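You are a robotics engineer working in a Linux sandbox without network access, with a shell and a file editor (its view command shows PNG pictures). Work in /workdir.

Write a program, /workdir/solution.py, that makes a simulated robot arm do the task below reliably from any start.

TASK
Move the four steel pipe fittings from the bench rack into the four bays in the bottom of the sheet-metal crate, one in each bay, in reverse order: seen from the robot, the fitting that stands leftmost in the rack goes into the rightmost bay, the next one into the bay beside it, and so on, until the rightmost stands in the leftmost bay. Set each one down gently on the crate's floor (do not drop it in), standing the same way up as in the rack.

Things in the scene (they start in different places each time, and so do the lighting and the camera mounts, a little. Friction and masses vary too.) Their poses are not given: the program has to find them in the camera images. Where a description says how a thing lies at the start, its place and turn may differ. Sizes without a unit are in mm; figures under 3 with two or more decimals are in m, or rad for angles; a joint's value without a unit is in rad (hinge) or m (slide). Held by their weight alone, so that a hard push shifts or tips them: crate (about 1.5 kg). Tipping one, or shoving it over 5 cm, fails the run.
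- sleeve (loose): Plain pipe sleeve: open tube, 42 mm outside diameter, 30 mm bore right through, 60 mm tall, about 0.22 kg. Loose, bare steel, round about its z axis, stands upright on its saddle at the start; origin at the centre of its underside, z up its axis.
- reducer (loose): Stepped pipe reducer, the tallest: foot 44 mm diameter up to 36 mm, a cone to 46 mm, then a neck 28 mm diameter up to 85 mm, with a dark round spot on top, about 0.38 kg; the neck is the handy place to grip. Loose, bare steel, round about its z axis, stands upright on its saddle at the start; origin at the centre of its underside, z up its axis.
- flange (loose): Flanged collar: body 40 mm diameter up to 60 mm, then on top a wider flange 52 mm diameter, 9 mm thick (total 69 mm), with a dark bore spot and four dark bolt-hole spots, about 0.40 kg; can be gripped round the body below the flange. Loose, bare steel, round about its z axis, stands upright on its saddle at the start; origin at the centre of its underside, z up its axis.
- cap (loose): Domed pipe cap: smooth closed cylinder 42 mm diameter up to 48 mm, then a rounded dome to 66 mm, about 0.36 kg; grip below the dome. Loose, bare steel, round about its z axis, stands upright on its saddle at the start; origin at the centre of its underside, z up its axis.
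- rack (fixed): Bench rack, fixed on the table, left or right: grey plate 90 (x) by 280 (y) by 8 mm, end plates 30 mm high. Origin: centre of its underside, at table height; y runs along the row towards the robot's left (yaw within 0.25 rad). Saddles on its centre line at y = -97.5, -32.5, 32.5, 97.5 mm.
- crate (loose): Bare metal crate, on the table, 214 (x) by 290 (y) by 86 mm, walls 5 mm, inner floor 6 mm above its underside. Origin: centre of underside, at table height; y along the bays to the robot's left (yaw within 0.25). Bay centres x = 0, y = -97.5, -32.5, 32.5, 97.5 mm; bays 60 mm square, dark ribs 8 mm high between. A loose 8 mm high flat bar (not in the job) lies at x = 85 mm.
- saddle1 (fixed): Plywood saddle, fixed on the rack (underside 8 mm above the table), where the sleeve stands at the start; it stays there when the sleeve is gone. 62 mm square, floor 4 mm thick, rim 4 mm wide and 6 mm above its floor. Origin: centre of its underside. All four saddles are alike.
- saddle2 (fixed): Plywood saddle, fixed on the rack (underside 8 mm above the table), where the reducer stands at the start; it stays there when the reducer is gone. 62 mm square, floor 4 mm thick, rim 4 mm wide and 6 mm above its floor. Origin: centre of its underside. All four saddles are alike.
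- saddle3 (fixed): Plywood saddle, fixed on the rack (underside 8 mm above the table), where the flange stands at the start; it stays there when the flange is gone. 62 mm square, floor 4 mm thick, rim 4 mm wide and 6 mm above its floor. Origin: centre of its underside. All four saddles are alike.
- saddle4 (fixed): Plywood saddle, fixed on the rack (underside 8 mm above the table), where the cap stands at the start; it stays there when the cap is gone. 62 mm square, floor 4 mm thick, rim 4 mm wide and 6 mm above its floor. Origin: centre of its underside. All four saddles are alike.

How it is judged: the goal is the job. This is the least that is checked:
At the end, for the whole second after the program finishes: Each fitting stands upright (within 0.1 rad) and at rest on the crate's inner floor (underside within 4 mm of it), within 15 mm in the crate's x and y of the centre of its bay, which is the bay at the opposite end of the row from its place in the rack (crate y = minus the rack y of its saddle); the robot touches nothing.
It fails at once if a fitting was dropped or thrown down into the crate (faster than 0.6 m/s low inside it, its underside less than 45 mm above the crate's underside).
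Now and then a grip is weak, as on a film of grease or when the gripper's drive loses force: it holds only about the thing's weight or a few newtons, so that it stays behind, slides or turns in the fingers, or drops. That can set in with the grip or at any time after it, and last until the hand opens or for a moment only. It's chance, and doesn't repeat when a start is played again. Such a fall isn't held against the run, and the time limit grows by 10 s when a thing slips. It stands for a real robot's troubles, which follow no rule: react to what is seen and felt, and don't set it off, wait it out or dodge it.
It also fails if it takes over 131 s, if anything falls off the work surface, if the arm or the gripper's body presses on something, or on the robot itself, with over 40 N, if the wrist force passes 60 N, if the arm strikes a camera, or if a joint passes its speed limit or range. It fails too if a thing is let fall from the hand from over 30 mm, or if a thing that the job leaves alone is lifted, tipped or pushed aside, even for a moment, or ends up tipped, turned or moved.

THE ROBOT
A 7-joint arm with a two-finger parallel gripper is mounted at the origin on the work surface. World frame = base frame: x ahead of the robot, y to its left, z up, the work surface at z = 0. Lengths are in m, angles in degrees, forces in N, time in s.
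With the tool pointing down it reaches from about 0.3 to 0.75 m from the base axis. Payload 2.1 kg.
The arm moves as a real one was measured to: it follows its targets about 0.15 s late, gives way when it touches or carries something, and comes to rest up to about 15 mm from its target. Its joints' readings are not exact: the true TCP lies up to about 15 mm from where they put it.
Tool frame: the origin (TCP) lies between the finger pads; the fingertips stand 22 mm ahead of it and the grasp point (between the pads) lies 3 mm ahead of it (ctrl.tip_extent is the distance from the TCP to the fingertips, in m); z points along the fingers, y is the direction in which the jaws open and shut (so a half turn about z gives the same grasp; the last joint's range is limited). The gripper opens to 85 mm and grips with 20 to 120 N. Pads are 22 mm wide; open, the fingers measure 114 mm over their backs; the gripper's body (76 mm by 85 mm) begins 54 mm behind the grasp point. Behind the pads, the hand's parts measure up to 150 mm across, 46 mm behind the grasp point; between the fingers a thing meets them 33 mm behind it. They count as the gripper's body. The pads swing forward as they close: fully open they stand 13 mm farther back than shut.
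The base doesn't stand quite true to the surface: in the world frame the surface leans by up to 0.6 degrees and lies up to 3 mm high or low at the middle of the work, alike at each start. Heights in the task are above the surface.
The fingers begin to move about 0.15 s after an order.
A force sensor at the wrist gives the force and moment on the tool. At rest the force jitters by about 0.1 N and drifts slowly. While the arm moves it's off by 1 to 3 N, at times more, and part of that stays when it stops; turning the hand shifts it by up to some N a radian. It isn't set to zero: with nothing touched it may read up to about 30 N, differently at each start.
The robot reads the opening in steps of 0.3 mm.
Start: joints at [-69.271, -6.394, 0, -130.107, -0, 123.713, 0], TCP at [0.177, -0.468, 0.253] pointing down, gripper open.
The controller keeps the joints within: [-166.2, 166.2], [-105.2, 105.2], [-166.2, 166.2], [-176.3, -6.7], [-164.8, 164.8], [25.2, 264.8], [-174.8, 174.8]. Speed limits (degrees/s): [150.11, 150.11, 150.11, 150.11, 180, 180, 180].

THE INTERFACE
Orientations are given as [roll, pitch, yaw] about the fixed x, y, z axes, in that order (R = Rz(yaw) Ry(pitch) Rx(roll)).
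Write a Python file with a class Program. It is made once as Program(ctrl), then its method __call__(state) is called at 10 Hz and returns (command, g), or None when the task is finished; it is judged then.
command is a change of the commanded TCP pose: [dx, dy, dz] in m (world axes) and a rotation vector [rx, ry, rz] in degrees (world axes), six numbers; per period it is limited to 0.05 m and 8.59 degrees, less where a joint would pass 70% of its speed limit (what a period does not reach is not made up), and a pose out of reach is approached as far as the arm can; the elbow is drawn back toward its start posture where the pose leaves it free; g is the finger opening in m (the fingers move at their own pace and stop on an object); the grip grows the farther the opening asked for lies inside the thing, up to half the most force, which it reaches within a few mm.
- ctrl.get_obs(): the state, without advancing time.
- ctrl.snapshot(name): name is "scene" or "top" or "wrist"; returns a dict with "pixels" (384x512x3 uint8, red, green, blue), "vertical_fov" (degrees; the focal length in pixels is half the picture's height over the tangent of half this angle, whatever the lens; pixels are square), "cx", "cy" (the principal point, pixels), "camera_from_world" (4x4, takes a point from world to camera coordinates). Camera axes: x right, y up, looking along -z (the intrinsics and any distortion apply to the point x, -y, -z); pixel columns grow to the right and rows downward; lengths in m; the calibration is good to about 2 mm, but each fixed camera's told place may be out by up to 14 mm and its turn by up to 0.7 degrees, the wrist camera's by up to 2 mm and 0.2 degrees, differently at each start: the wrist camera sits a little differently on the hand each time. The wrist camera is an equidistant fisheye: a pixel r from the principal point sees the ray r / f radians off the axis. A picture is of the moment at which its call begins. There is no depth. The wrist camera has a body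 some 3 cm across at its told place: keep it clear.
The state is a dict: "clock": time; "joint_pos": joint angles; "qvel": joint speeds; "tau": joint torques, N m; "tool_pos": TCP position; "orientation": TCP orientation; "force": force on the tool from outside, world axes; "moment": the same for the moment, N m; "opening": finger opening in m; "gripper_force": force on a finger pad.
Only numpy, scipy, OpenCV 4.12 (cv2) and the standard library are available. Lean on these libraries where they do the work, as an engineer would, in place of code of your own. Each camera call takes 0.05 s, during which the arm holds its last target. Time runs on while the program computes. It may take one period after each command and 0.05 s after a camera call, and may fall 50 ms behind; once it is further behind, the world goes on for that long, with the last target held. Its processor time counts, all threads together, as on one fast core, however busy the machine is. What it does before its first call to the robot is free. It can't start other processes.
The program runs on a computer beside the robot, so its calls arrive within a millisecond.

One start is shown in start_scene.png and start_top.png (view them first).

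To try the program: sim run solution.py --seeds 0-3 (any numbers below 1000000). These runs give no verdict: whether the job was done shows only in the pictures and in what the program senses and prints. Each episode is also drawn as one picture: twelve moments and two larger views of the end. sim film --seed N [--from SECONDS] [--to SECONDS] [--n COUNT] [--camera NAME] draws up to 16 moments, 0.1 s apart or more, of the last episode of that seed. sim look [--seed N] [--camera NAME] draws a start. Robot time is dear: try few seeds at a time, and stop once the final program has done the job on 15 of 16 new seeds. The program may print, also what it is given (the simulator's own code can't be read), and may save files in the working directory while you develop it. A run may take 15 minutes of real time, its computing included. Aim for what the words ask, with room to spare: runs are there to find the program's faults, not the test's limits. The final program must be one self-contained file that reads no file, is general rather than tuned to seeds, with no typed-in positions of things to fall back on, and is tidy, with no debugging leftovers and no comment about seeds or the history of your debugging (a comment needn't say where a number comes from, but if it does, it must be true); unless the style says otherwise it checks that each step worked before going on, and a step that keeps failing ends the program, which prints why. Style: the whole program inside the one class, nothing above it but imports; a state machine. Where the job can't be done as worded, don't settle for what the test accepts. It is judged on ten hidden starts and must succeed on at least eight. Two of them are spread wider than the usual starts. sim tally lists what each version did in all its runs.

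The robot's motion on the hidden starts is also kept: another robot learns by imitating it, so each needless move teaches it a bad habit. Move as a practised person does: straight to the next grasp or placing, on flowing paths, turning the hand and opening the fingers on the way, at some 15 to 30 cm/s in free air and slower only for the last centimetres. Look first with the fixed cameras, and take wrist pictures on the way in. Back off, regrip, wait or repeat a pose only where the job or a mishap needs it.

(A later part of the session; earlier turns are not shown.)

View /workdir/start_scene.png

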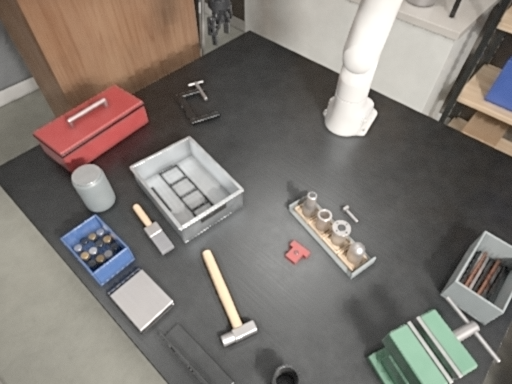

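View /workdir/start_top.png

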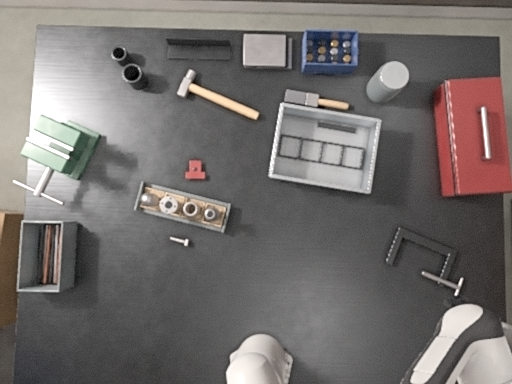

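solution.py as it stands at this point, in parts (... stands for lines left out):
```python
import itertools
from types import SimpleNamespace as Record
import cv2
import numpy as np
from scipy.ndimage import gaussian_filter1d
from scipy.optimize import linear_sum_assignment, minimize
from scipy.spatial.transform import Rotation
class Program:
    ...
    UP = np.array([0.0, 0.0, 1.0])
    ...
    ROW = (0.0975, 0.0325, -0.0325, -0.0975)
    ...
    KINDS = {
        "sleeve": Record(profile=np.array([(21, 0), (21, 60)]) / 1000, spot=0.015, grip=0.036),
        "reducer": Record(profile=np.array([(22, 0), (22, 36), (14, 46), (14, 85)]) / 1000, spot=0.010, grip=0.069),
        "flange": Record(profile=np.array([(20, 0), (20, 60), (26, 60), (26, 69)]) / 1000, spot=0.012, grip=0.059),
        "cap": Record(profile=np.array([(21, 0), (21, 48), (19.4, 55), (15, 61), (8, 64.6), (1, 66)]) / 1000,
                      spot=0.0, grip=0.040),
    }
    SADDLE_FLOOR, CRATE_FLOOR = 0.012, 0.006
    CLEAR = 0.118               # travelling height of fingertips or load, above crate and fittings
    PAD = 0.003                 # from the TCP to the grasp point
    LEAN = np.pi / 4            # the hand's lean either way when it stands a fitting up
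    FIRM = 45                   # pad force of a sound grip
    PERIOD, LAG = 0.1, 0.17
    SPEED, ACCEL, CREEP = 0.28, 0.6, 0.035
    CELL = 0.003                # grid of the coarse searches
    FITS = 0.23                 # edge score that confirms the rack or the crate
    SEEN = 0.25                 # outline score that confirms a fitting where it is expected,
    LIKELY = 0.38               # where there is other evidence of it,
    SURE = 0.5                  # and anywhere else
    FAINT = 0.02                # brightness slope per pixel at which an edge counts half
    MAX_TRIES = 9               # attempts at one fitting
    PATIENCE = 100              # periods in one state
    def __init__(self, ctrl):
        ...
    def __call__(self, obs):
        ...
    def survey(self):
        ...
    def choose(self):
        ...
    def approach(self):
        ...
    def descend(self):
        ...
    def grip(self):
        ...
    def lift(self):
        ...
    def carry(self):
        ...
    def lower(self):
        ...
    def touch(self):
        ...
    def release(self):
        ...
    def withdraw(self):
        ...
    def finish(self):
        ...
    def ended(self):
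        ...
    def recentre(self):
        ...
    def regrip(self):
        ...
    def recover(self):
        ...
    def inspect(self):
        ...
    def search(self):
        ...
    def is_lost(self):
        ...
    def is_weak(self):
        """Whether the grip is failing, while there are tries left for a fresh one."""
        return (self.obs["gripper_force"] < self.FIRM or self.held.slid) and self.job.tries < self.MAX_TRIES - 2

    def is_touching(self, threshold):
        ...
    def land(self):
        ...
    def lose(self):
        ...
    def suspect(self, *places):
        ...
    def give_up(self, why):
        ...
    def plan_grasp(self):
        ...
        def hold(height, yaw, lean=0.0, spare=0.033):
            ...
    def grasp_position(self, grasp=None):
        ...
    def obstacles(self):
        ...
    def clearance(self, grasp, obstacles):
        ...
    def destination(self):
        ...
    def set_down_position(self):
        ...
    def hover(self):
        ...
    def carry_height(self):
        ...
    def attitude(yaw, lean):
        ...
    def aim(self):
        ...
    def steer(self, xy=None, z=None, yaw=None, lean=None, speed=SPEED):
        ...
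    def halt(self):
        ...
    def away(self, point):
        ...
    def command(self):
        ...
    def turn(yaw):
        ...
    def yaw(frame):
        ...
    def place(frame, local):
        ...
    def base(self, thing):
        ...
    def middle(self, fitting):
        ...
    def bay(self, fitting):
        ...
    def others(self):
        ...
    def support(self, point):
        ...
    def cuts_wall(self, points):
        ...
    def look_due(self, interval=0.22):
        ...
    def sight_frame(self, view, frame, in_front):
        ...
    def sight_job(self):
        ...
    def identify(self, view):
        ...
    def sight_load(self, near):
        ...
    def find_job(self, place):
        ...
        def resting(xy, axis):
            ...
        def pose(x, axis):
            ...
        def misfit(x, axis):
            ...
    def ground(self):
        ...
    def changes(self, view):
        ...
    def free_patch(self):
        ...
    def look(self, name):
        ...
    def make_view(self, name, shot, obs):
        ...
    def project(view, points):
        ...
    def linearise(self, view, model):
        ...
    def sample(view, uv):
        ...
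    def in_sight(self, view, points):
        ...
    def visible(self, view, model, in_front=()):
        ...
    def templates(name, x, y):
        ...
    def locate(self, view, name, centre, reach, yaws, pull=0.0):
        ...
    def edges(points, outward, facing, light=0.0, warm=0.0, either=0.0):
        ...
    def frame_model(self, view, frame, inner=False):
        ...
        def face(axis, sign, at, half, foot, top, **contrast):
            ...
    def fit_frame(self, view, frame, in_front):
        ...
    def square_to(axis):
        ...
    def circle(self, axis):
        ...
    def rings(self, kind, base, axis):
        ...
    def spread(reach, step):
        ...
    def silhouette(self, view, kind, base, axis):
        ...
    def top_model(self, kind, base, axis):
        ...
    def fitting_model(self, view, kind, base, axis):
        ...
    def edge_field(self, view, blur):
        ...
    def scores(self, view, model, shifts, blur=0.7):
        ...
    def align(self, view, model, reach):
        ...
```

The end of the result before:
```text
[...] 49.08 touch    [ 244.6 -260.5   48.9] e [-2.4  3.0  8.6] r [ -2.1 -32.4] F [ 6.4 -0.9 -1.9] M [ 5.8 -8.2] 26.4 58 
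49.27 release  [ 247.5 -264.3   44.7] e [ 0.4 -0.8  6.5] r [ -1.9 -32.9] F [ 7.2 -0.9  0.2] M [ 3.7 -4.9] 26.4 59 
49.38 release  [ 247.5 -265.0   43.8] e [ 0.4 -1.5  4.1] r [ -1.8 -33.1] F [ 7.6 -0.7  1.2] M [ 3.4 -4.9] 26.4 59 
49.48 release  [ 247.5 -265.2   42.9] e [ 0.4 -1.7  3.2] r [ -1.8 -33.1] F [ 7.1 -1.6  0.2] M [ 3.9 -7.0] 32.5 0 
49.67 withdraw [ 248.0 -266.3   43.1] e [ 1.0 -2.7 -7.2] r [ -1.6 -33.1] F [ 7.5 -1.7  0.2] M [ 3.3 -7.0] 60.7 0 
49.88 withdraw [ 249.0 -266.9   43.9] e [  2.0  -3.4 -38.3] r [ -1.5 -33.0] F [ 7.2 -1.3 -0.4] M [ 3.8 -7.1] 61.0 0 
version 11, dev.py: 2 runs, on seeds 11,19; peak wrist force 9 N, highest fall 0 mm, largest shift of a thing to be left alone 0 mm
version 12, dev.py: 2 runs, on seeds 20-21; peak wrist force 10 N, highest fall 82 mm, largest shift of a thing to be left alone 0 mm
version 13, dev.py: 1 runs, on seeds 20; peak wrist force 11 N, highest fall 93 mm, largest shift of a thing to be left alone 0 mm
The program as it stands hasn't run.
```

```bash
cd /workdir && python3 - <<'E'
s=open('solution.py').read()
a='''        """Whether the grip is failing, while there are tries left for a fresh one."""
        return (self.obs["gripper_force"] < self.FIRM or self.held.slid) and self.job.tries < self.MAX_TRIES - 2
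'''
b='''        """Whether the grip is failing, while there are tries left for a fresh one."""
        sliding = self.held.slid and self.origin.axis[2] > 0.7      # one that was lying may settle in any grip
        return (self.obs["gripper_force"] < self.FIRM or sliding) and self.job.tries < self.MAX_TRIES - 2
'''
assert a in s
open('solution.py','w').write(s.replace(a,b))
E
awk 'length>120{print FNR": "length}' solution.py; sed -n 1,480p solution.py
```

```text
import itertools
from types import SimpleNamespace as Record

import cv2
import numpy as np
from scipy.ndimage import gaussian_filter1d
from scipy.optimize import linear_sum_assignment, minimize
from scipy.spatial.transform import Rotation


class Program:
    """Moves four pipe fittings from the rack into the crate's bays, in reverse order.

    A state machine. Each fitting goes through

        choose > approach > descend > grip > lift > carry > lower > touch > release > withdraw

    The top camera finds rack and crate roughly; wrist pictures taken on the way in place them, and
    the fitting, relative to the hand, which cancels the error of the arm's readings. A fitting that
    slips from the fingers is looked for (recover, inspect, search) and taken up again. If it has
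    fallen over, it is first laid down and stood up on a free patch of the table.

    A state is a method that runs once a period and returns the next state, or None to stay.
    Units are m, rad, N and s unless said otherwise.
    """

    UP = np.array([0.0, 0.0, 1.0])
    # Saddles along the rack, leftmost first: this order keeps the wrist camera's view open.
    ROW = (0.0975, 0.0325, -0.0325, -0.0975)
    # profile: (radius, height) corners; spot: radius of the dark spot on top; grip: grasp height.
    KINDS = {
        "sleeve": Record(profile=np.array([(21, 0), (21, 60)]) / 1000, spot=0.015, grip=0.036),
        "reducer": Record(profile=np.array([(22, 0), (22, 36), (14, 46), (14, 85)]) / 1000, spot=0.010, grip=0.069),
        "flange": Record(profile=np.array([(20, 0), (20, 60), (26, 60), (26, 69)]) / 1000, spot=0.012, grip=0.059),
        "cap": Record(profile=np.array([(21, 0), (21, 48), (19.4, 55), (15, 61), (8, 64.6), (1, 66)]) / 1000,
                      spot=0.0, grip=0.040),
    }
    SADDLE_FLOOR, CRATE_FLOOR = 0.012, 0.006
    CLEAR = 0.118               # travelling height of fingertips or load, above crate and fittings
    PAD = 0.003                 # from the TCP to the grasp point
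    LEAN = np.pi / 4            # the hand's lean either way when it stands a fitting up
    FIRM = 45                   # pad force of a sound grip
    PERIOD, LAG = 0.1, 0.17
    SPEED, ACCEL, CREEP = 0.28, 0.6, 0.035
    CELL = 0.003                # grid of the coarse searches
    FITS = 0.23                 # edge score that confirms the rack or the crate
    SEEN = 0.25                 # outline score that confirms a fitting where it is expected,
    LIKELY = 0.38               # where there is other evidence of it,
    SURE = 0.5                  # and anywhere else
    FAINT = 0.02                # brightness slope per pixel at which an edge counts half
    MAX_TRIES = 9               # attempts at one fitting
    PATIENCE = 100              # periods in one state

    def __init__(self, ctrl):
        cv2.setNumThreads(1)
        self.ctrl = ctrl
        self.state, self.ticks = self.survey, 0

        self.ref = None                     # where the hand should be: x, y, z, yaw, lean
        self.plan = np.zeros((0, 5))        # its changes in the periods to come
        self.idle = 0                       # periods since it last made a real move
        self.bias = np.zeros(3)             # added to it against friction and sag
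        self.opening = 0.085

        self.rack = self.crate = None       # frames: pos, R, whether sighted from the wrist, whether certain
        self.table = Record(name="table", pos=np.zeros(3), R=np.eye(3))
        self.fittings = []                  # each with its base (local) in the frame it rests on, and its axis
        self.evidence = np.zeros((4, 4))    # for each saddle, how much it has looked like each kind
        self.last_look = -np.inf

        self.job = None                     # the fitting being moved
        self.grasp = None                   # the hold on it
        self.held = None                    # its base and axis in the tool frame
        self.origin = self.target = None    # where it was taken from, and where it goes
        self.seen = False                   # whether the wrist camera has confirmed the goal of this move
        self.bumped = False                 # whether this set-down has met a rib
        self.suspects = []                  # places to look for a lost fitting
        self.searched = False               # whether the top camera has been asked for them

    def __call__(self, obs):
        self.obs = obs
        self.tcp, self.force = np.array(obs["tool_pos"]), np.array(obs["force"])
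        self.hand = Rotation.from_euler("xyz", obs["orientation"], degrees=True)
        if self.ref is None:
            self.home = np.r_[self.tcp, np.radians(obs["orientation"][2]), 0.0]
            self.ref, self.sent, self.history = self.home.copy(), self.hand, [(obs["clock"], self.tcp)]
        while self.state != self.ended:
            following = self.state()
            self.ticks += 1
            if following is None and self.ticks > self.PATIENCE:
                following = self.give_up(f"the step '{self.state.__name__}' does not come to an end")
            if following is None:
                return self.command(), self.opening
            self.state, self.ticks = following, 0
        return None

    # ---------------------------------------------------------------- states: the job

    def survey(self):
        """Search the top camera's picture of the arm's reach for the rack and the crate."""
        self.first_view, yaws = self.look("top"), np.arange(-0.4, 0.41, 0.05)
        self.rack, self.crate = (self.locate(self.first_view, name, (0.53, 0.0), (0.27, 0.50), yaws)
                                 for name in ("rack", "crate"))
        if min(self.rack.score, self.crate.score) < 0.4:
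            return self.give_up("the top camera shows no rack or no crate") if self.ticks >= 3 else None
        self.rack.surveyed, self.crate.surveyed = self.rack.pos, self.crate.pos
        self.fittings = [Record(y=y, kind=None, frame=self.rack, local=np.array([0, y, self.SADDLE_FLOOR]),
                                axis=self.UP, moved=False, done=False, tries=0) for y in self.ROW]
        return self.choose

    def choose(self):
        """Stay with a fitting until it is seen in its bay, then take the next."""
        if self.job is None or self.job.done:
            self.job = next((f for f in self.fittings if not f.done), None)
        if self.job is None:
            return self.finish
        self.job.tries += 1
        if self.job.tries > self.MAX_TRIES:
            return self.give_up(f"the {self.job.kind} is still not in its bay after {self.MAX_TRIES} tries")
        self.seen, self.grasp = False, self.plan_grasp()
        return self.approach

    def approach(self):
        """Travel to above the fitting, turning and opening the hand and looking on the way in."""
        job = self.job
        if self.ticks and self.away(self.base(job)) < 0.14 and self.look_due():
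            self.sight_job()
            if job.done:
                return self.choose
        if self.grasp is None:
            if not self.seen and self.ticks <= 3:
                return None
            if self.searched:
                return self.give_up(f"there is no room for the fingers round the {job.kind}")
            return self.search
        goal = self.grasp_position()
        self.steer(goal, self.hover() + (0.0 if self.rack.sighted else 0.02), self.grasp.yaw, self.grasp.lean)
        if self.ticks > 3:
            self.opening = self.grasp.opening
        if self.seen and len(self.plan) <= 4:
            return self.descend
        if self.idle > 8:
            if job.kind is None:
                return self.give_up("the wrist camera does not find the rack")
            self.suspect(self.middle(job))
            return self.inspect

    def descend(self):
        """Come down round the fitting, still correcting by sight, and stop at a knock."""
        if self.ticks == 0:
            self.unloaded = self.force
        if np.linalg.norm(self.force - self.unloaded) > 15:
            self.halt()
            self.suspect(self.middle(self.job))
            return self.recover
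        if self.tcp[2] - self.grasp_position()[2] > 0.04 and self.look_due():
            self.sight_job()
        if self.grasp is None or np.linalg.norm((self.grasp_position() - self.aim()[:3])[:2]) > 0.015:
            return self.approach
        goal = self.grasp_position()
        self.opening = self.grasp.opening
        self.steer(goal, goal[2], speed=0.16)
        if not len(self.plan) and (np.linalg.norm(self.tcp - goal) < 0.004 or self.idle > 6):
            return self.grip

    def grip(self):
        """Close the fingers, and check that what they hold has the fitting's width."""
        job, grasp = self.job, self.grasp
        self.opening = grasp.width - 0.015
        holding = abs(self.obs["opening"] - grasp.width) < 0.005
        if holding and (self.obs["gripper_force"] > self.FIRM or self.ticks > 7):
            hand = self.hand.as_matrix()
            base, axis = (self.base(job) - self.tcp) @ hand * (1, 0, 1), job.axis @ hand * (1, 0, 1)
            self.held = Record(base=base, axis=axis / np.linalg.norm(axis), slid=False)
            self.origin = Record(frame=job.frame, local=job.local, axis=job.axis, yaw=grasp.yaw, lean=grasp.lean)
            self.target = self.destination()
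            self.rack.certain = job.moved = True
            if self.is_weak():
                self.target = self.origin
                return self.release
            return self.lift if self.target else self.give_up(f"there is no free place to stand the {job.kind} up")
        if self.ticks > 9:
            self.suspect(self.middle(job))
            return self.recover

    def lift(self):
        """Raise the load; if the grip fails, put it back for a fresh one."""
        if self.ticks == 0:
            self.seen = False
        if self.is_lost():
            return self.lose()
        if self.ticks > 1 and self.is_weak():
            self.halt()
            self.target = self.origin
            return self.lower
        self.steer(z=self.carry_height(), speed=0.22)
        if len(self.plan) <= 4:
            return self.carry

    def carry(self):
        """Travel to above the target, watching the load and looking at the crate on the way in."""
        if self.is_lost():
            return self.lose()
        near = self.away(self.set_down_position()) < 0.14
        if self.look_due(0.22 if near else 0.6):
            self.sight_load(near)
        if self.is_weak() and self.target is not self.origin:
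            travelled = np.linalg.norm(self.ref[:2] - self.base(self.origin)[:2])
            if travelled < min(0.06, self.away(self.base(self.target))):
                self.halt()
                self.target = self.origin
        self.steer(self.set_down_position(), self.carry_height(), self.target.yaw, self.target.lean)
        if (self.seen or self.target is self.origin or self.target.frame is self.table) and len(self.plan) <= 4:
            return self.lower
        if self.idle > 15:
            return self.give_up("the wrist camera does not find the crate")

    def lower(self):
        """Come down to a centimetre above the floor, ready for an early touch."""
        if self.ticks == 0:
            self.loaded, self.bumped = [], False
        if self.is_lost():
            return self.lose()
        if self.ticks > 2 and self.is_touching(7.0):
            return self.land()
        self.loaded.append(self.force[2])
        if self.tcp[2] - self.set_down_position()[2] > 0.06 and self.look_due():
            self.sight_load(True)
        goal = self.set_down_position()
        self.steer(goal, min(goal[2] + 0.011, self.ref[2]), speed=0.18)
        if len(self.plan) <= 1 and self.tcp[2] < goal[2] + 0.04:
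            return self.touch

    def touch(self):
        """Creep down until the floor is felt; a weak grip slides instead, so it goes by the height."""
        if self.is_lost():
            return self.lose()
        reach = 0.009 if self.obs["gripper_force"] > self.FIRM else 0.0
        if self.is_touching(4.5) or self.tcp[2] < self.set_down_position()[2] - reach:
            return self.land()
        self.plan = np.array([[0, 0, -self.CREEP * self.PERIOD, 0, 0]])

    def release(self):
        """Stop pressing and open the fingers."""
        job = self.job
        if self.ticks == 0:
            self.steer(z=max(self.ref[2], self.tcp[2] - 0.005))
            self.opening = self.grasp.opening if self.target is self.origin else min(self.grasp.width + 0.033, 0.085)
        if self.obs["opening"] > self.grasp.width + 0.006:
            job.frame, job.local, job.axis = self.target.frame, self.target.local, self.target.axis
            return self.regrip if self.target is self.origin else self.withdraw

    def withdraw(self):
        """Rise from the fitting and check, on the way, that it stands in its bay."""
        self.steer(z=self.hover(), speed=0.22)
        if len(self.plan) <= 3:
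            if self.job.frame is self.crate:
                self.sight_job()
            elif self.job.axis[2] < 0.5:
                self.suspect(self.middle(self.job))
                return self.inspect
            return self.choose

    def finish(self):
        """Let the hand come to rest."""
        if self.idle > 2:
            print("All four fittings stand in their bays.")
            return self.ended

    def ended(self):
        """The last state: the program returns None."""

    # ---------------------------------------------------------------- states: mishaps

    def recentre(self):
        """The load has met a rib: ease it off, look again from close by and settle over the bay."""
        if self.is_lost():
            return self.lose()
        if self.ticks == 0:
            self.steer(z=self.tcp[2] + 0.006)
        if self.ticks == 2:
            self.sight_load(True)
        self.steer(self.set_down_position())
        if self.ticks > 6:
            return self.touch

    def regrip(self):
        """Take a fresh hold of a fitting that was put back, if it still is between the fingers."""
        if self.ticks < 2:
            return None
        self.job.tries += 1
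        self.seen = False
        self.sight_job()
        return self.descend if self.seen and self.grasp else self.withdraw

    def recover(self):
        """Open the empty hand and rise clear."""
        self.opening = self.grasp.opening
        if self.ticks >= 1:
            self.steer(z=max(self.hover(), self.ref[2]), speed=0.22)
            if len(self.plan) <= 3:
                return self.inspect if self.suspects else self.choose

    def inspect(self):
        """Look with the wrist camera for the fitting, in any attitude, round the next likely place."""
        if not self.suspects:
            return self.give_up(f"the {self.job.kind} is nowhere to be seen") if self.searched else self.search
        place = self.suspects[0] * min(1.0, 0.74 / np.hypot(*self.suspects[0][:2]))
        self.opening = 0.085
        self.steer(place, self.hover() + 0.03, self.yaw(self.crate) - np.pi / 2, 0.0)
        if self.idle > 3:
            found = self.find_job(self.suspects.pop(0))
            return self.choose if found else self.inspect

    def search(self):
        """Clear the top camera's view and list the places that have changed since the start."""
        self.steer(self.home, *self.home[2:])
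        if self.idle > 2:
            self.suspects, self.searched = self.changes(self.look("top")), True
            return self.inspect

    # ---------------------------------------------------------------- tests and transitions

    def is_lost(self):
        return self.obs["opening"] < self.grasp.width - 0.008

    def is_weak(self):
        """Whether the grip is failing, while there are tries left for a fresh one."""
        sliding = self.held.slid and self.origin.axis[2] > 0.7      # one that was lying may settle in any grip
        return (self.obs["gripper_force"] < self.FIRM or sliding) and self.job.tries < self.MAX_TRIES - 2

    def is_touching(self, threshold):
        return self.force[2] - np.median(self.loaded[-8:] or self.force[2]) > threshold

    def land(self):
        """The load has met something: let go, unless that is well above the floor."""
        self.halt()
        early = 0.0 if self.target is self.origin else self.tcp[2] - self.set_down_position()[2]
        if early > 0.04:
            return self.give_up(f"something is in the way where the {self.job.kind} should go")
        if early > 0.0065 and self.target.frame is self.crate and not self.bumped:
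            self.bumped = True
            return self.recentre
        return self.release

    def lose(self):
        """The fingers have closed on nothing: work out where to look, and what the fall may have hit."""
        print(f"The {self.job.kind} slipped from the fingers.")
        self.halt()
        if self.away(self.base(self.job)) < 0.025:
            self.suspect()
        else:
            self.suspect(self.tcp * (1, 1, 0))
            for other in self.fittings:
                other.done &= self.away(self.base(other)) > 0.09
        return self.recover

    def suspect(self, *places):
        self.suspects, self.searched = list(places), False

    def give_up(self, why):
        print(f"Stopped: {why}.")
        return self.ended

    # ---------------------------------------------------------------- grasps and targets

    def plan_grasp(self):
        """The handiest hold on the current fitting that leaves the hand room, or None."""
        job = self.job
        shape = self.KINDS[job.kind or "flange"]
        base, lying = self.base(job), job.axis[2] < 0.7
        handy = np.arctan2(base[1], base[0]) - np.pi / 3

        def hold(height, yaw, lean=0.0, spare=0.033):
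            along = np.interp(height + np.linspace(-0.01, 0.01, 5), *shape.profile.T[::-1])
            yaw = handy + (yaw - handy + np.pi / 2) % np.pi - np.pi / 2 if job.moved else yaw
            lean *= np.sign(job.axis[:2] @ (np.cos(yaw), np.sin(yaw)))
            width = 2 * along.max()
            return Record(height=height, yaw=yaw, lean=lean, width=width, opening=min(width + spare, 0.085))

        square = self.yaw(self.crate if job.frame is self.table else job.frame) - np.pi / 2
        if not job.moved:
            return hold(shape.grip, square)
        if not lying:
            holds = [hold(shape.grip, square + turn, spare=spare) for spare in (0.033, 0.016)
                     for turn in sorted(np.radians(np.arange(-75, 91, 15)), key=abs)]
        else:
            heading = np.arctan2(job.axis[1], job.axis[0])
            patch = self.free_patch()
            if patch and np.linalg.norm(base - patch.pos) < 0.08 and abs(np.cos(heading - patch.yaw)) > 0.75:
                return hold(shape.grip, heading, self.LEAN)
            length = shape.profile[-1, 1]
            heights = sorted(np.arange(0.012, length - 0.008, 0.006), key=lambda h: abs(h - 0.42 * length))
            holds = [hold(height, heading, spare=spare) for spare in (0.028, 0.014) for height in heights]
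        obstacles = self.obstacles()
        room = [min(self.clearance(h, obstacles), 0.006) for h in holds]
        return holds[np.argmax(room)] if max(room) > 0 else None

    def grasp_position(self, grasp=None):
        """TCP position for a hold; on a lying fitting it keeps the fingertips off floor and ribs."""
        grasp, job = grasp or self.grasp, self.job
        point = self.base(job) + job.axis * grasp.height
        point[2] = max(point[2], self.support(point)[1] + (0.027 if job.frame is self.table else 0.031))
        return point - self.attitude(grasp.yaw, grasp.lean).apply([0, 0, self.PAD])

    def obstacles(self):
        """Points along the upper edges of the crate, the rack's end plates and the other fittings."""
        corners = np.array([(1, 1), (1, -1), (-1, -1), (-1, 1), (1, 1)])
        parts = []
        for half in ((0.112, 0.15), (0.102, 0.14)):
            for a, b in itertools.pairwise(corners * half):
                parts.append(self.place(self.crate, np.linspace((*a, 0.086), (*b, 0.086), 60)))
        for y in (-0.138, 0.138):
            parts.append(self.place(self.rack, np.linspace((-0.045, y, 0.03), (0.045, y, 0.03), 20)))
        return np.vstack(parts + [self.rings(*other) for other in self.others()])

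    def clearance(self, grasp, obstacles):
        """Least gap to the obstacles of the hand, taken as three boxes, on its way down to a hold."""
        x, y, z = ((obstacles - self.grasp_position(grasp)) @ self.turn(grasp.yaw)).T
        boxes = ((0.011, grasp.opening / 2 + 0.015, -self.ctrl.tip_extent),     # fingers
                 (0.020, grasp.opening / 7 + 0.063, 0.025),                     # knuckles
                 (0.038, 0.043, 0.051))                                         # body
        return min(np.max([np.abs(x) - a, np.abs(y) - b, bottom - z], 0).min() for a, b, bottom in boxes)

    def destination(self):
        """Where the load goes: to its bay if it hangs upright, else to the free patch to be righted."""
        angle = np.arctan2(self.held.axis[0], -self.held.axis[2])
        if abs(angle) < 0.3:
            return Record(frame=self.crate, local=self.bay(self.job), axis=self.UP, lean=0.0,
                          yaw=self.yaw(self.crate) - np.pi / 2)
        patch = self.free_patch()
        if patch is None:
            return None
        local = patch.pos - self.table.pos
        if abs(angle) < self.LEAN + 0.2:
            return Record(frame=self.table, local=local, axis=self.UP, yaw=patch.yaw, lean=-angle)
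        profile = self.KINDS[self.job.kind].profile
        axis = np.sign(angle) * self.turn(patch.yaw)[:, 0]
        return Record(frame=self.table, local=local + self.UP * profile[:, 0].max() - axis * profile[-1, 1] / 2,
                      axis=axis, yaw=patch.yaw, lean=np.sign(angle) * np.pi / 2 - angle)

    def set_down_position(self):
        """TCP position that puts the load on its target, for the hand as it will be or, on the way down, as it is."""
        hand = self.attitude(self.target.yaw, self.target.lean) if self.state == self.carry else self.hand
        return self.base(self.target) - hand.apply(self.held.base)

    def hover(self):
        return self.table.pos[2] + self.CLEAR + self.ctrl.tip_extent

    def carry_height(self):
        return self.table.pos[2] + self.CLEAR + max(np.linalg.norm(self.held.base), 0.035)

    # ---------------------------------------------------------------- motion

    @staticmethod
    def attitude(yaw, lean):
        """The hand pointing down, leant about the axis of its jaws and turned about the vertical."""
        return Rotation.from_euler("xyz", [np.pi, lean, yaw])

    def aim(self):
        return self.ref + self.plan.sum(0)

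    def steer(self, xy=None, z=None, yaw=None, lean=None, speed=SPEED):
        """Lay a smooth move over those already planned, so that together they end at the goal."""
        goal = [*((None, None) if xy is None else xy[:2]), z, yaw, lean]
        change = np.array([0.0 if g is None else g - a for g, a in zip(goal, self.aim())])
        length = max(np.linalg.norm(change[:3]), 0.25 * abs(change[3]), 0.35 * abs(change[4]))
        if length < 0.001:
            return
        speed = min(speed, np.sqrt(length * self.ACCEL))
        ramp = speed / self.ACCEL
        count = max(2, int(np.ceil((length / speed + ramp) / self.PERIOD)))
        t = (np.arange(count) + 0.5) * self.PERIOD
        pace = np.minimum(np.minimum(t, t[::-1]), ramp)
        self.plan = np.pad(self.plan, ((0, max(0, count - len(self.plan))), (0, 0)))
        self.plan[:count] += np.outer(pace / pace.sum(), change)
        self.idle = 0

    def halt(self):
        """Drop the planned moves, easing off over one period."""
```

```bash
cd /workdir && python3 - <<'E'
s=open('solution.py').read()
a='''    the fitting, relative to the hand, which cancels the error of the arm's readings. A fitting that
    slips from the fingers is looked for (recover, inspect, search) and taken up again. If it has
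    fallen over, it is first laid down and stood up on a free patch of the table.
'''
b='''    the fitting, relative to the hand, which cancels the error of the arm's readings.

    A fitting that meets a rib is eased off it (recentre); one whose grip fails at the start of its
    way is put back (regrip). One that slips from the fingers is looked for (recover, inspect, search)
    and taken up again; if it has fallen over, it is first stood up on a free patch of the table.
'''
assert a in s
open('solution.py','w').write(s.replace(a,b))
E
sed -n 482,760p solution.py; sim run solution.py --seeds 100-103
```

```text
        """Drop the planned moves, easing off over one period."""
        self.plan = self.plan[:1] * (0.5, 0.5, 0.0, 0.5, 0.5)

    def away(self, point):
        return np.linalg.norm(self.tcp[:2] - point[:2])

    def command(self):
        """The next step of the plan, plus a slow correction for the arm's shortfall from its target."""
        times, targets = zip(*self.history)
        expected = np.array([np.interp(self.obs["clock"] - self.LAG, times, p) for p in np.transpose(targets)])
        behind = targets[-1] - expected
        if self.state == self.lift and self.ticks < 4:
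            self.bias[:2] *= 0.6        # friction changes sides as the arm turns back
        elif self.state not in (self.grip, self.release):
            # Part of the shortfall in motion, above all along the path, goes by itself when the arm stops.
            share = 1.0 - 0.2 * (np.linalg.norm(behind) > 0.009) - 0.3 * (np.abs(behind) > 0.009)
            gain = 0.3 / (1 + (behind / (0.02, 0.02, 0.012)) ** 2)
            self.bias = np.clip(self.bias + gain * (share * (expected - self.tcp) - self.bias), -0.015, 0.015)
        self.idle = 0 if len(self.plan) > 2 else self.idle + 1
        self.ref, self.plan = self.ref + self.plan[:1].sum(0), self.plan[1:]
        target, attitude = self.ref[:3] + self.bias, self.attitude(*self.ref[3:])
        turn, self.sent = (attitude * self.sent.inv()).as_rotvec(degrees=True), attitude
        now = self.ctrl.get_obs()["clock"]
        self.history = self.history[-6:] + [(now, targets[-1]), (now + 0.99 * self.PERIOD, target)]
        return np.r_[target - targets[-1], turn]

    # ---------------------------------------------------------------- where things are

    @staticmethod
    def turn(yaw):
        return Rotation.from_rotvec([0, 0, yaw]).as_matrix()

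    @staticmethod
    def yaw(frame):
        return np.arctan2(frame.R[1, 0], frame.R[0, 0])

    @staticmethod
    def place(frame, local):
        return frame.pos + np.asarray(local) @ frame.R.T

    def base(self, thing):
        return self.place(thing.frame, thing.local)

    def middle(self, fitting):
        return self.base(fitting) + fitting.axis * self.KINDS[fitting.kind].profile[-1, 1] / 2

    def bay(self, fitting):
        return np.array([0, -fitting.y, self.CRATE_FLOOR])

    def others(self):
        return [(f.kind, self.base(f), f.axis) for f in self.fittings if f is not self.job and f.kind]

    def support(self, point):
        """What lies under a point, and the height of its floor there."""
        for frame, half, floor in ((self.crate, (0.107, 0.145), self.CRATE_FLOOR),
                                   (self.rack, (0.040, 0.135), self.SADDLE_FLOOR)):
            local = (point - frame.pos) @ frame.R
            if (np.abs(local[:2]) < half).all():
                return frame, self.place(frame, (*local[:2], floor))[2]
        return self.table, self.table.pos[2]

    def cuts_wall(self, points):
        """Whether a set of points reaches through a wall of the crate."""
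        outside = (np.abs((points - self.crate.pos) @ self.crate.R)[..., :2] - (0.1045, 0.1425)).max(-1)
        return (outside.min(-1) < -0.003) & (outside.max(-1) > 0.003)

    def look_due(self, interval=0.22):
        return self.obs["clock"] - self.last_look > interval

    def sight_frame(self, view, frame, in_front):
        """Update the pose of the rack or the crate from a wrist picture; tells whether that worked."""
        fit = self.fit_frame(view, frame, in_front) if frame.certain else None
        if fit is None or fit.score < self.FITS:
            # Saddles and bays repeat every 65 mm, so the search leans towards the expected place.
            if frame is self.rack and not frame.certain:
                centre, reach = frame.surveyed, (0.054, 0.054)
            else:
                centre, reach = frame.pos, (0.039, 0.027)
            guess = self.locate(view, frame.name, centre[:2], reach, [self.yaw(frame)], pull=30.0)
            if guess.score < 0.25:
                return False
            guess.pos[2] = frame.pos[2]
            fit = self.fit_frame(view, guess, in_front)
            if fit is None or fit.score < self.FITS:
                return False
        frame.pos, frame.R, frame.sighted = fit.pos, fit.R, True
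        frame.certain |= frame is self.crate
        view.known.append(self.frame_model(view, frame, inner=True))
        if not self.crate.sighted:       # the top camera's error is much the same for both
            self.crate.pos = self.crate.surveyed + self.rack.pos - self.rack.surveyed
        self.table.pos = self.UP * (self.rack.pos[2] + self.crate.pos[2]) / 2
        return True

    def sight_job(self):
        """Look for the current fitting where it is expected; one that stands in its bay is done."""
        view, job = self.look("wrist"), self.job
        if job.frame is not self.table:
            own = [(job.kind, self.base(job), job.axis)] if job.kind else []
            if not self.sight_frame(view, job.frame, self.others() + own) and not job.moved:
                return
        if not job.moved:
            self.identify(view)
        expected = self.base(job) if job.moved else self.place(self.rack, (0, job.y, self.SADDLE_FLOOR))
        outline = self.fitting_model(view, job.kind, expected, job.axis)
        model = self.visible(view, outline, self.others())
        if len(model) > 0.7 * len(outline):
            shift, score = self.align(view, model, 0.008)
            if score > self.SEEN:
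                job.local, self.seen = (expected + shift - job.frame.pos) @ job.frame.R, True
                centred = np.abs(job.local - self.bay(job))[:2].max() < 0.011
                job.done = job.frame is self.crate and job.axis[2] > 0.995 and centred
        if self.state == self.approach or not job.moved:
            self.grasp = self.plan_grasp()

    def identify(self, view):
        """Tell the kinds on the rack apart by the dark spots on their tops; the cap has none."""
        for evidence, fitting in zip(self.evidence, self.fittings):
            base = self.place(self.rack, (0, fitting.y, self.SADDLE_FLOOR))
            spots = [self.visible(view, self.top_model(kind, base, self.UP)) for kind in self.KINDS if kind != "cap"]
            if not fitting.moved and min(map(len, spots)) >= 56:
                evidence += [self.align(view, spot, 0.009)[1] for spot in spots] + [0.42]
        for fitting, k in zip(self.fittings, linear_sum_assignment(self.evidence, maximize=True)[1]):
            fitting.kind = list(self.KINDS)[k]

    def sight_load(self, near):
        """See whether the load has slid or turned in the fingers and, when near it, where the crate is."""
        view, held, kind = self.look("wrist"), self.held, self.job.kind
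        slides = np.outer(np.arange(0, 0.04, 0.001), view.hand[:, 2])
        shifts = (slides[:, None] + self.spread(0.002, 0.001) @ view.hand.T).reshape(-1, 3)
        still = np.abs(shifts @ view.hand[:, 2]) < 0.0045
        best = None
        for angle in (0.0, -0.2, 0.2, -0.4, 0.4):
            swing = Rotation.from_rotvec([0, angle, 0])
            base, axis = swing.apply(held.base), swing.apply(held.axis)
            outline = self.fitting_model(view, kind, view.tcp + view.hand @ base, view.hand @ axis)
            model = self.visible(view, outline)
            scores = self.scores(view, model, shifts) if len(model) > 20 else np.zeros(len(shifts))
            if best is None:
                if scores[still].max() > self.SURE:
                    break
                best = max(scores[still].max() + 0.15, self.LIKELY)
            if scores.max() > best:
                best = scores.max()
                self.held = Record(base=base + shifts[scores.argmax()] @ view.hand * (1, 0, 1), axis=axis, slid=True)
        if self.held is not held and self.state == self.carry and self.target is not self.origin:
            self.target = self.destination() or self.target
        if near and self.target.frame is self.crate:
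            load = (kind, view.tcp + view.hand @ self.held.base, view.hand @ self.held.axis)
            self.seen |= self.sight_frame(view, self.crate, self.others() + [load])

    def find_job(self, place):
        """Search a wrist picture round a place for the current fitting, standing or lying."""
        view, job = self.look("wrist"), self.job
        for frame in (self.rack, self.crate):
            if self.away(frame.pos) < 0.3 and not self.sight_frame(view, frame, self.others()):
                view.known.append(self.frame_model(view, frame, inner=True))
        profile, others = self.KINDS[job.kind].profile, self.others()

        def resting(xy, axis):
            axis = axis / np.linalg.norm(axis)
            lowest = np.min(profile[:, 1] * axis[2] - profile[:, 0] * np.hypot(*axis[:2]))
            return np.r_[xy - axis[:2] * profile[-1, 1] / 2, self.support(np.r_[xy, 0])[1] - lowest], axis

        def pose(x, axis):
            return resting(x[:2], axis + self.square_to(axis)[:, :2] @ x[2:] / 0.03)

        def misfit(x, axis):
            outline = self.fitting_model(view, job.kind, *pose(x, axis))
            model = self.visible(view, outline)
            if len(model) < 0.7 * len(outline) or np.abs(x[2:]).max() > 0.012:
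                return 0.0
            return -self.scores(view, model, np.zeros((1, 3)))[0] + np.linalg.norm(x[2:]) * (axis[2] > 0.5) * 4

        taken = np.array([base + axis * 0.03 for _, base, axis in others])[:, :2]
        shifts, rough, wood = self.spread(0.03, self.CELL), [], np.median(view.image[..., 1]) + 0.12
        headings = np.radians(np.arange(0, 180 if job.kind == "sleeve" else 360, 12))
        axes = [self.UP] + [self.turn(heading)[:, 0] for heading in headings]
        for tile, axis in itertools.product(place[:2] + self.spread(0.06, 0.06)[:, :2], axes):
            base, _ = resting(tile, axis)
            scores = self.scores(view, self.fitting_model(view, job.kind, base, axis)[::2], shifts, 1.5)
            if axis is not self.UP:     # wooden tool handles have much the same outline
                back = base + np.outer(np.linspace(0.2, 0.8, 5) * profile[-1, 1], axis) + self.UP * profile[0, 0]
                scores *= self.sample(view, self.project(view, back + shifts[:, None]))[..., 1].mean(1) < wood
            scores *= (np.linalg.norm((tile + shifts[:, :2])[:, None] - taken, axis=2) > 0.035).all(1)
            scores *= ~self.cuts_wall(self.rings(job.kind, base, axis)[::4] + shifts[:, None])
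            rough.append((scores.max(), tile + shifts[scores.argmax(), :2], axis))
        rough.sort(key=lambda r: -r[0])
        upright = next(r for r in rough if r[2] is self.UP)
        score, xy, axis = next(r for r in rough if r[2] is not self.UP)
        fits = []
        for _, xy, axis in [r for r in rough[:3] if r is not upright] + [upright, (score, xy, -axis)]:
            start = np.r_[xy, 0, 0]
            fits.append((minimize(misfit, start, (axis,), "Nelder-Mead", options=dict(
                initial_simplex=start + np.eye(5, 4) * 0.003, maxfev=70)), axis))
        best, axis = min(fits, key=lambda f: f[0].fun)
        if -best.fun < (self.LIKELY if self.searched else self.SURE):
            return False
        base, job.axis = pose(best.x, axis)
        job.frame, job.moved = self.support(np.r_[best.x[:2], 0])[0], True
        job.local = (base - job.frame.pos) @ job.frame.R
        return True

    def ground(self):
        """A grid over the arm's reach, and where its points were in the top camera's first picture."""
        points = self.spread(0.75, 0.004)
        points = points[points[:, 0] > 0].reshape(-1, 375, 3) + self.UP * 0.02
        return points, self.project(self.first_view, points - self.rack.pos + self.rack.surveyed)

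    def changes(self, view):
        """Up to three places, not those of the other fittings, that look different than at the start."""
        points, uv = self.ground()
        light, warm = cv2.split(self.sample(view, uv))
        change = light - self.sample(self.first_view, uv)[..., 0]
        change = np.abs(cv2.medianBlur(change - np.median(change), 5)) * (warm < np.median(warm) + 0.1)
        change = cv2.GaussianBlur(change, (0, 0), 3)
        change *= (np.abs(np.hypot(points[..., 0], points[..., 1]) - 0.54) < 0.24) & (points[..., 0] > 0.25)
        places = []
        for _, base, _ in self.others():
            change[np.linalg.norm(points - base, axis=2) < 0.05] = 0
        while len(places) < 3 and change.max() > 0.05:
            places.append(points.reshape(-1, 3)[change.argmax()])
            change[np.linalg.norm(points - places[-1], axis=2) < 0.08] = 0
        return places

    def free_patch(self):
        """A bare strip of table near the crate, square to the arm, on which the hand can lean either way."""
        points, uv = self.ground()
        light = cv2.GaussianBlur(self.sample(self.first_view, uv)[..., 0], (0, 0), 0.6)
        bare = cv2.morphologyEx(light, cv2.MORPH_GRADIENT, np.ones((3, 3))) < 0.14
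        room = cv2.distanceTransform(np.uint8(bare), cv2.DIST_L2, 3) * 0.004
        best = None
        for radius, bearing in itertools.product(np.arange(0.36, 0.6, 0.03), np.arange(-1.0, 1.3, 0.1)):
            pos, yaw = self.turn(bearing)[:, 0] * radius, bearing - np.pi / 2
            strip = pos + np.outer(np.linspace(-0.12, 0.12, 7), self.turn(yaw)[:, 0])
            cells = np.clip(np.int32((strip - points[0, 0])[:, :2] / 0.004), 0, np.array(room.shape) - 1)
            least = room[cells[:, 0], cells[:, 1]].min()
            merit = min(least, 0.12) - 0.05 * np.linalg.norm(pos - self.crate.surveyed)
            if least > 0.07 and (best is None or merit > best.merit):
                best = Record(pos=pos + self.table.pos, yaw=yaw, merit=merit)
        return best

    # ---------------------------------------------------------------- pictures

    def look(self, name):
        obs = self.ctrl.get_obs()
        self.last_look = obs["clock"]
        return self.make_view(name, self.ctrl.snapshot(name), obs)

    def make_view(self, name, shot, obs):
        """A picture as two channels, log brightness and warmth of colour, with its camera and the hand's pose."""
        rgb = cv2.GaussianBlur(shot["pixels"].astype(np.float32), (0, 0), 0.6)
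        grey = cv2.cvtColor(rgb, cv2.COLOR_RGB2GRAY) + 25
        T = np.asarray(shot["camera_from_world"])
        return Record(
            image=cv2.merge([np.log(grey), (rgb[..., 0] - rgb[..., 2]) / grey]), wrist=name == "wrist",
            R=T[:3, :3] * [[1], [-1], [-1]], eye=-T[:3, :3].T @ T[:3, 3], centre=np.array([shot["cx"], shot["cy"]]),
            focal=len(rgb) / 2 / np.tan(np.radians(shot["vertical_fov"]) / 2), tcp=np.array(obs["tool_pos"]),
            hand=Rotation.from_euler("xyz", obs["orientation"], degrees=True).as_matrix(), opening=obs["opening"],
            fields={}, known=[])

    @staticmethod
    def project(view, points):
        q = (points - view.eye) @ view.R.T
        r = np.hypot(q[..., 0], q[..., 1]) + 1e-9
        scale = np.arctan2(r, q[..., 2]) / r if view.wrist else 1 / q[..., 2]
        return q[..., :2] * view.focal * scale[..., None] + view.centre

    def linearise(self, view, model):
        """Pixels of a model's points, their derivatives by the world's axes, and the edges' outward normals."""
        points, outward, along = model[:, :3], model[:, 3:6], model[:, 6:9]
        uv = self.project(view, points)
        jacobian = np.moveaxis(self.project(view, points + 1e-4 * np.eye(3)[:, None]) - uv, 0, 2) * 1e4
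        normal = np.einsum("nij,nj->ni", jacobian, along)[:, ::-1] * (1, -1)
        normal *= np.where(np.einsum("ni,nij,nj->n", normal, jacobian, outward) < 0, -1, 1)[:, None]
        return uv, jacobian, normal / np.linalg.norm(normal, axis=1, keepdims=True)

    @staticmethod
    def sample(view, uv):
        return cv2.remap(view.image, np.float32(uv), None, cv2.INTER_LINEAR, borderMode=cv2.BORDER_REPLICATE)
seed 100: ran (40.48 s, 0.08 s of it while the program computed)
  peaks (forces smoothed over 0.04 s; joint_speed as a share of its limit): {'wrist_N': 7.92, 'joint_speed': 0.27}
  printed:
    All four fittings stand in their bays.
seed 101: ran (40.68 s, 0.13 s of it while the program computed)
  peaks (forces smoothed over 0.04 s; joint_speed as a share of its limit): {'wrist_N': 11.34, 'joint_speed': 0.33}
  printed:
    All four fittings stand in their bays.
seed 102: ran (38.63 s, 0.12 s of it while the program computed)
  peaks (forces smoothed over 0.04 s; joint_speed as a share of its limit): {'wrist_N': 8.31, 'joint_speed': 0.26}
  printed:
    All four fittings stand in their bays.
seed 103: ran (36.45 s, 0.2 s of it while the program computed)
  peaks (forces smoothed over 0.04 s; joint_speed as a share of its limit): {'wrist_N': 9.81, 'joint_speed': 0.36}
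  printed:
    All four fittings stand in their bays.
seed 100 drawn, picture: /workdir/pics/film_53_100.png
seed 101 drawn, picture: /workdir/pics/film_53_101.png
seed 102 drawn, picture: /workdir/pics/film_53_102.png
seed 103 drawn, picture: /workdir/pics/film_53_103.png
4 run
```

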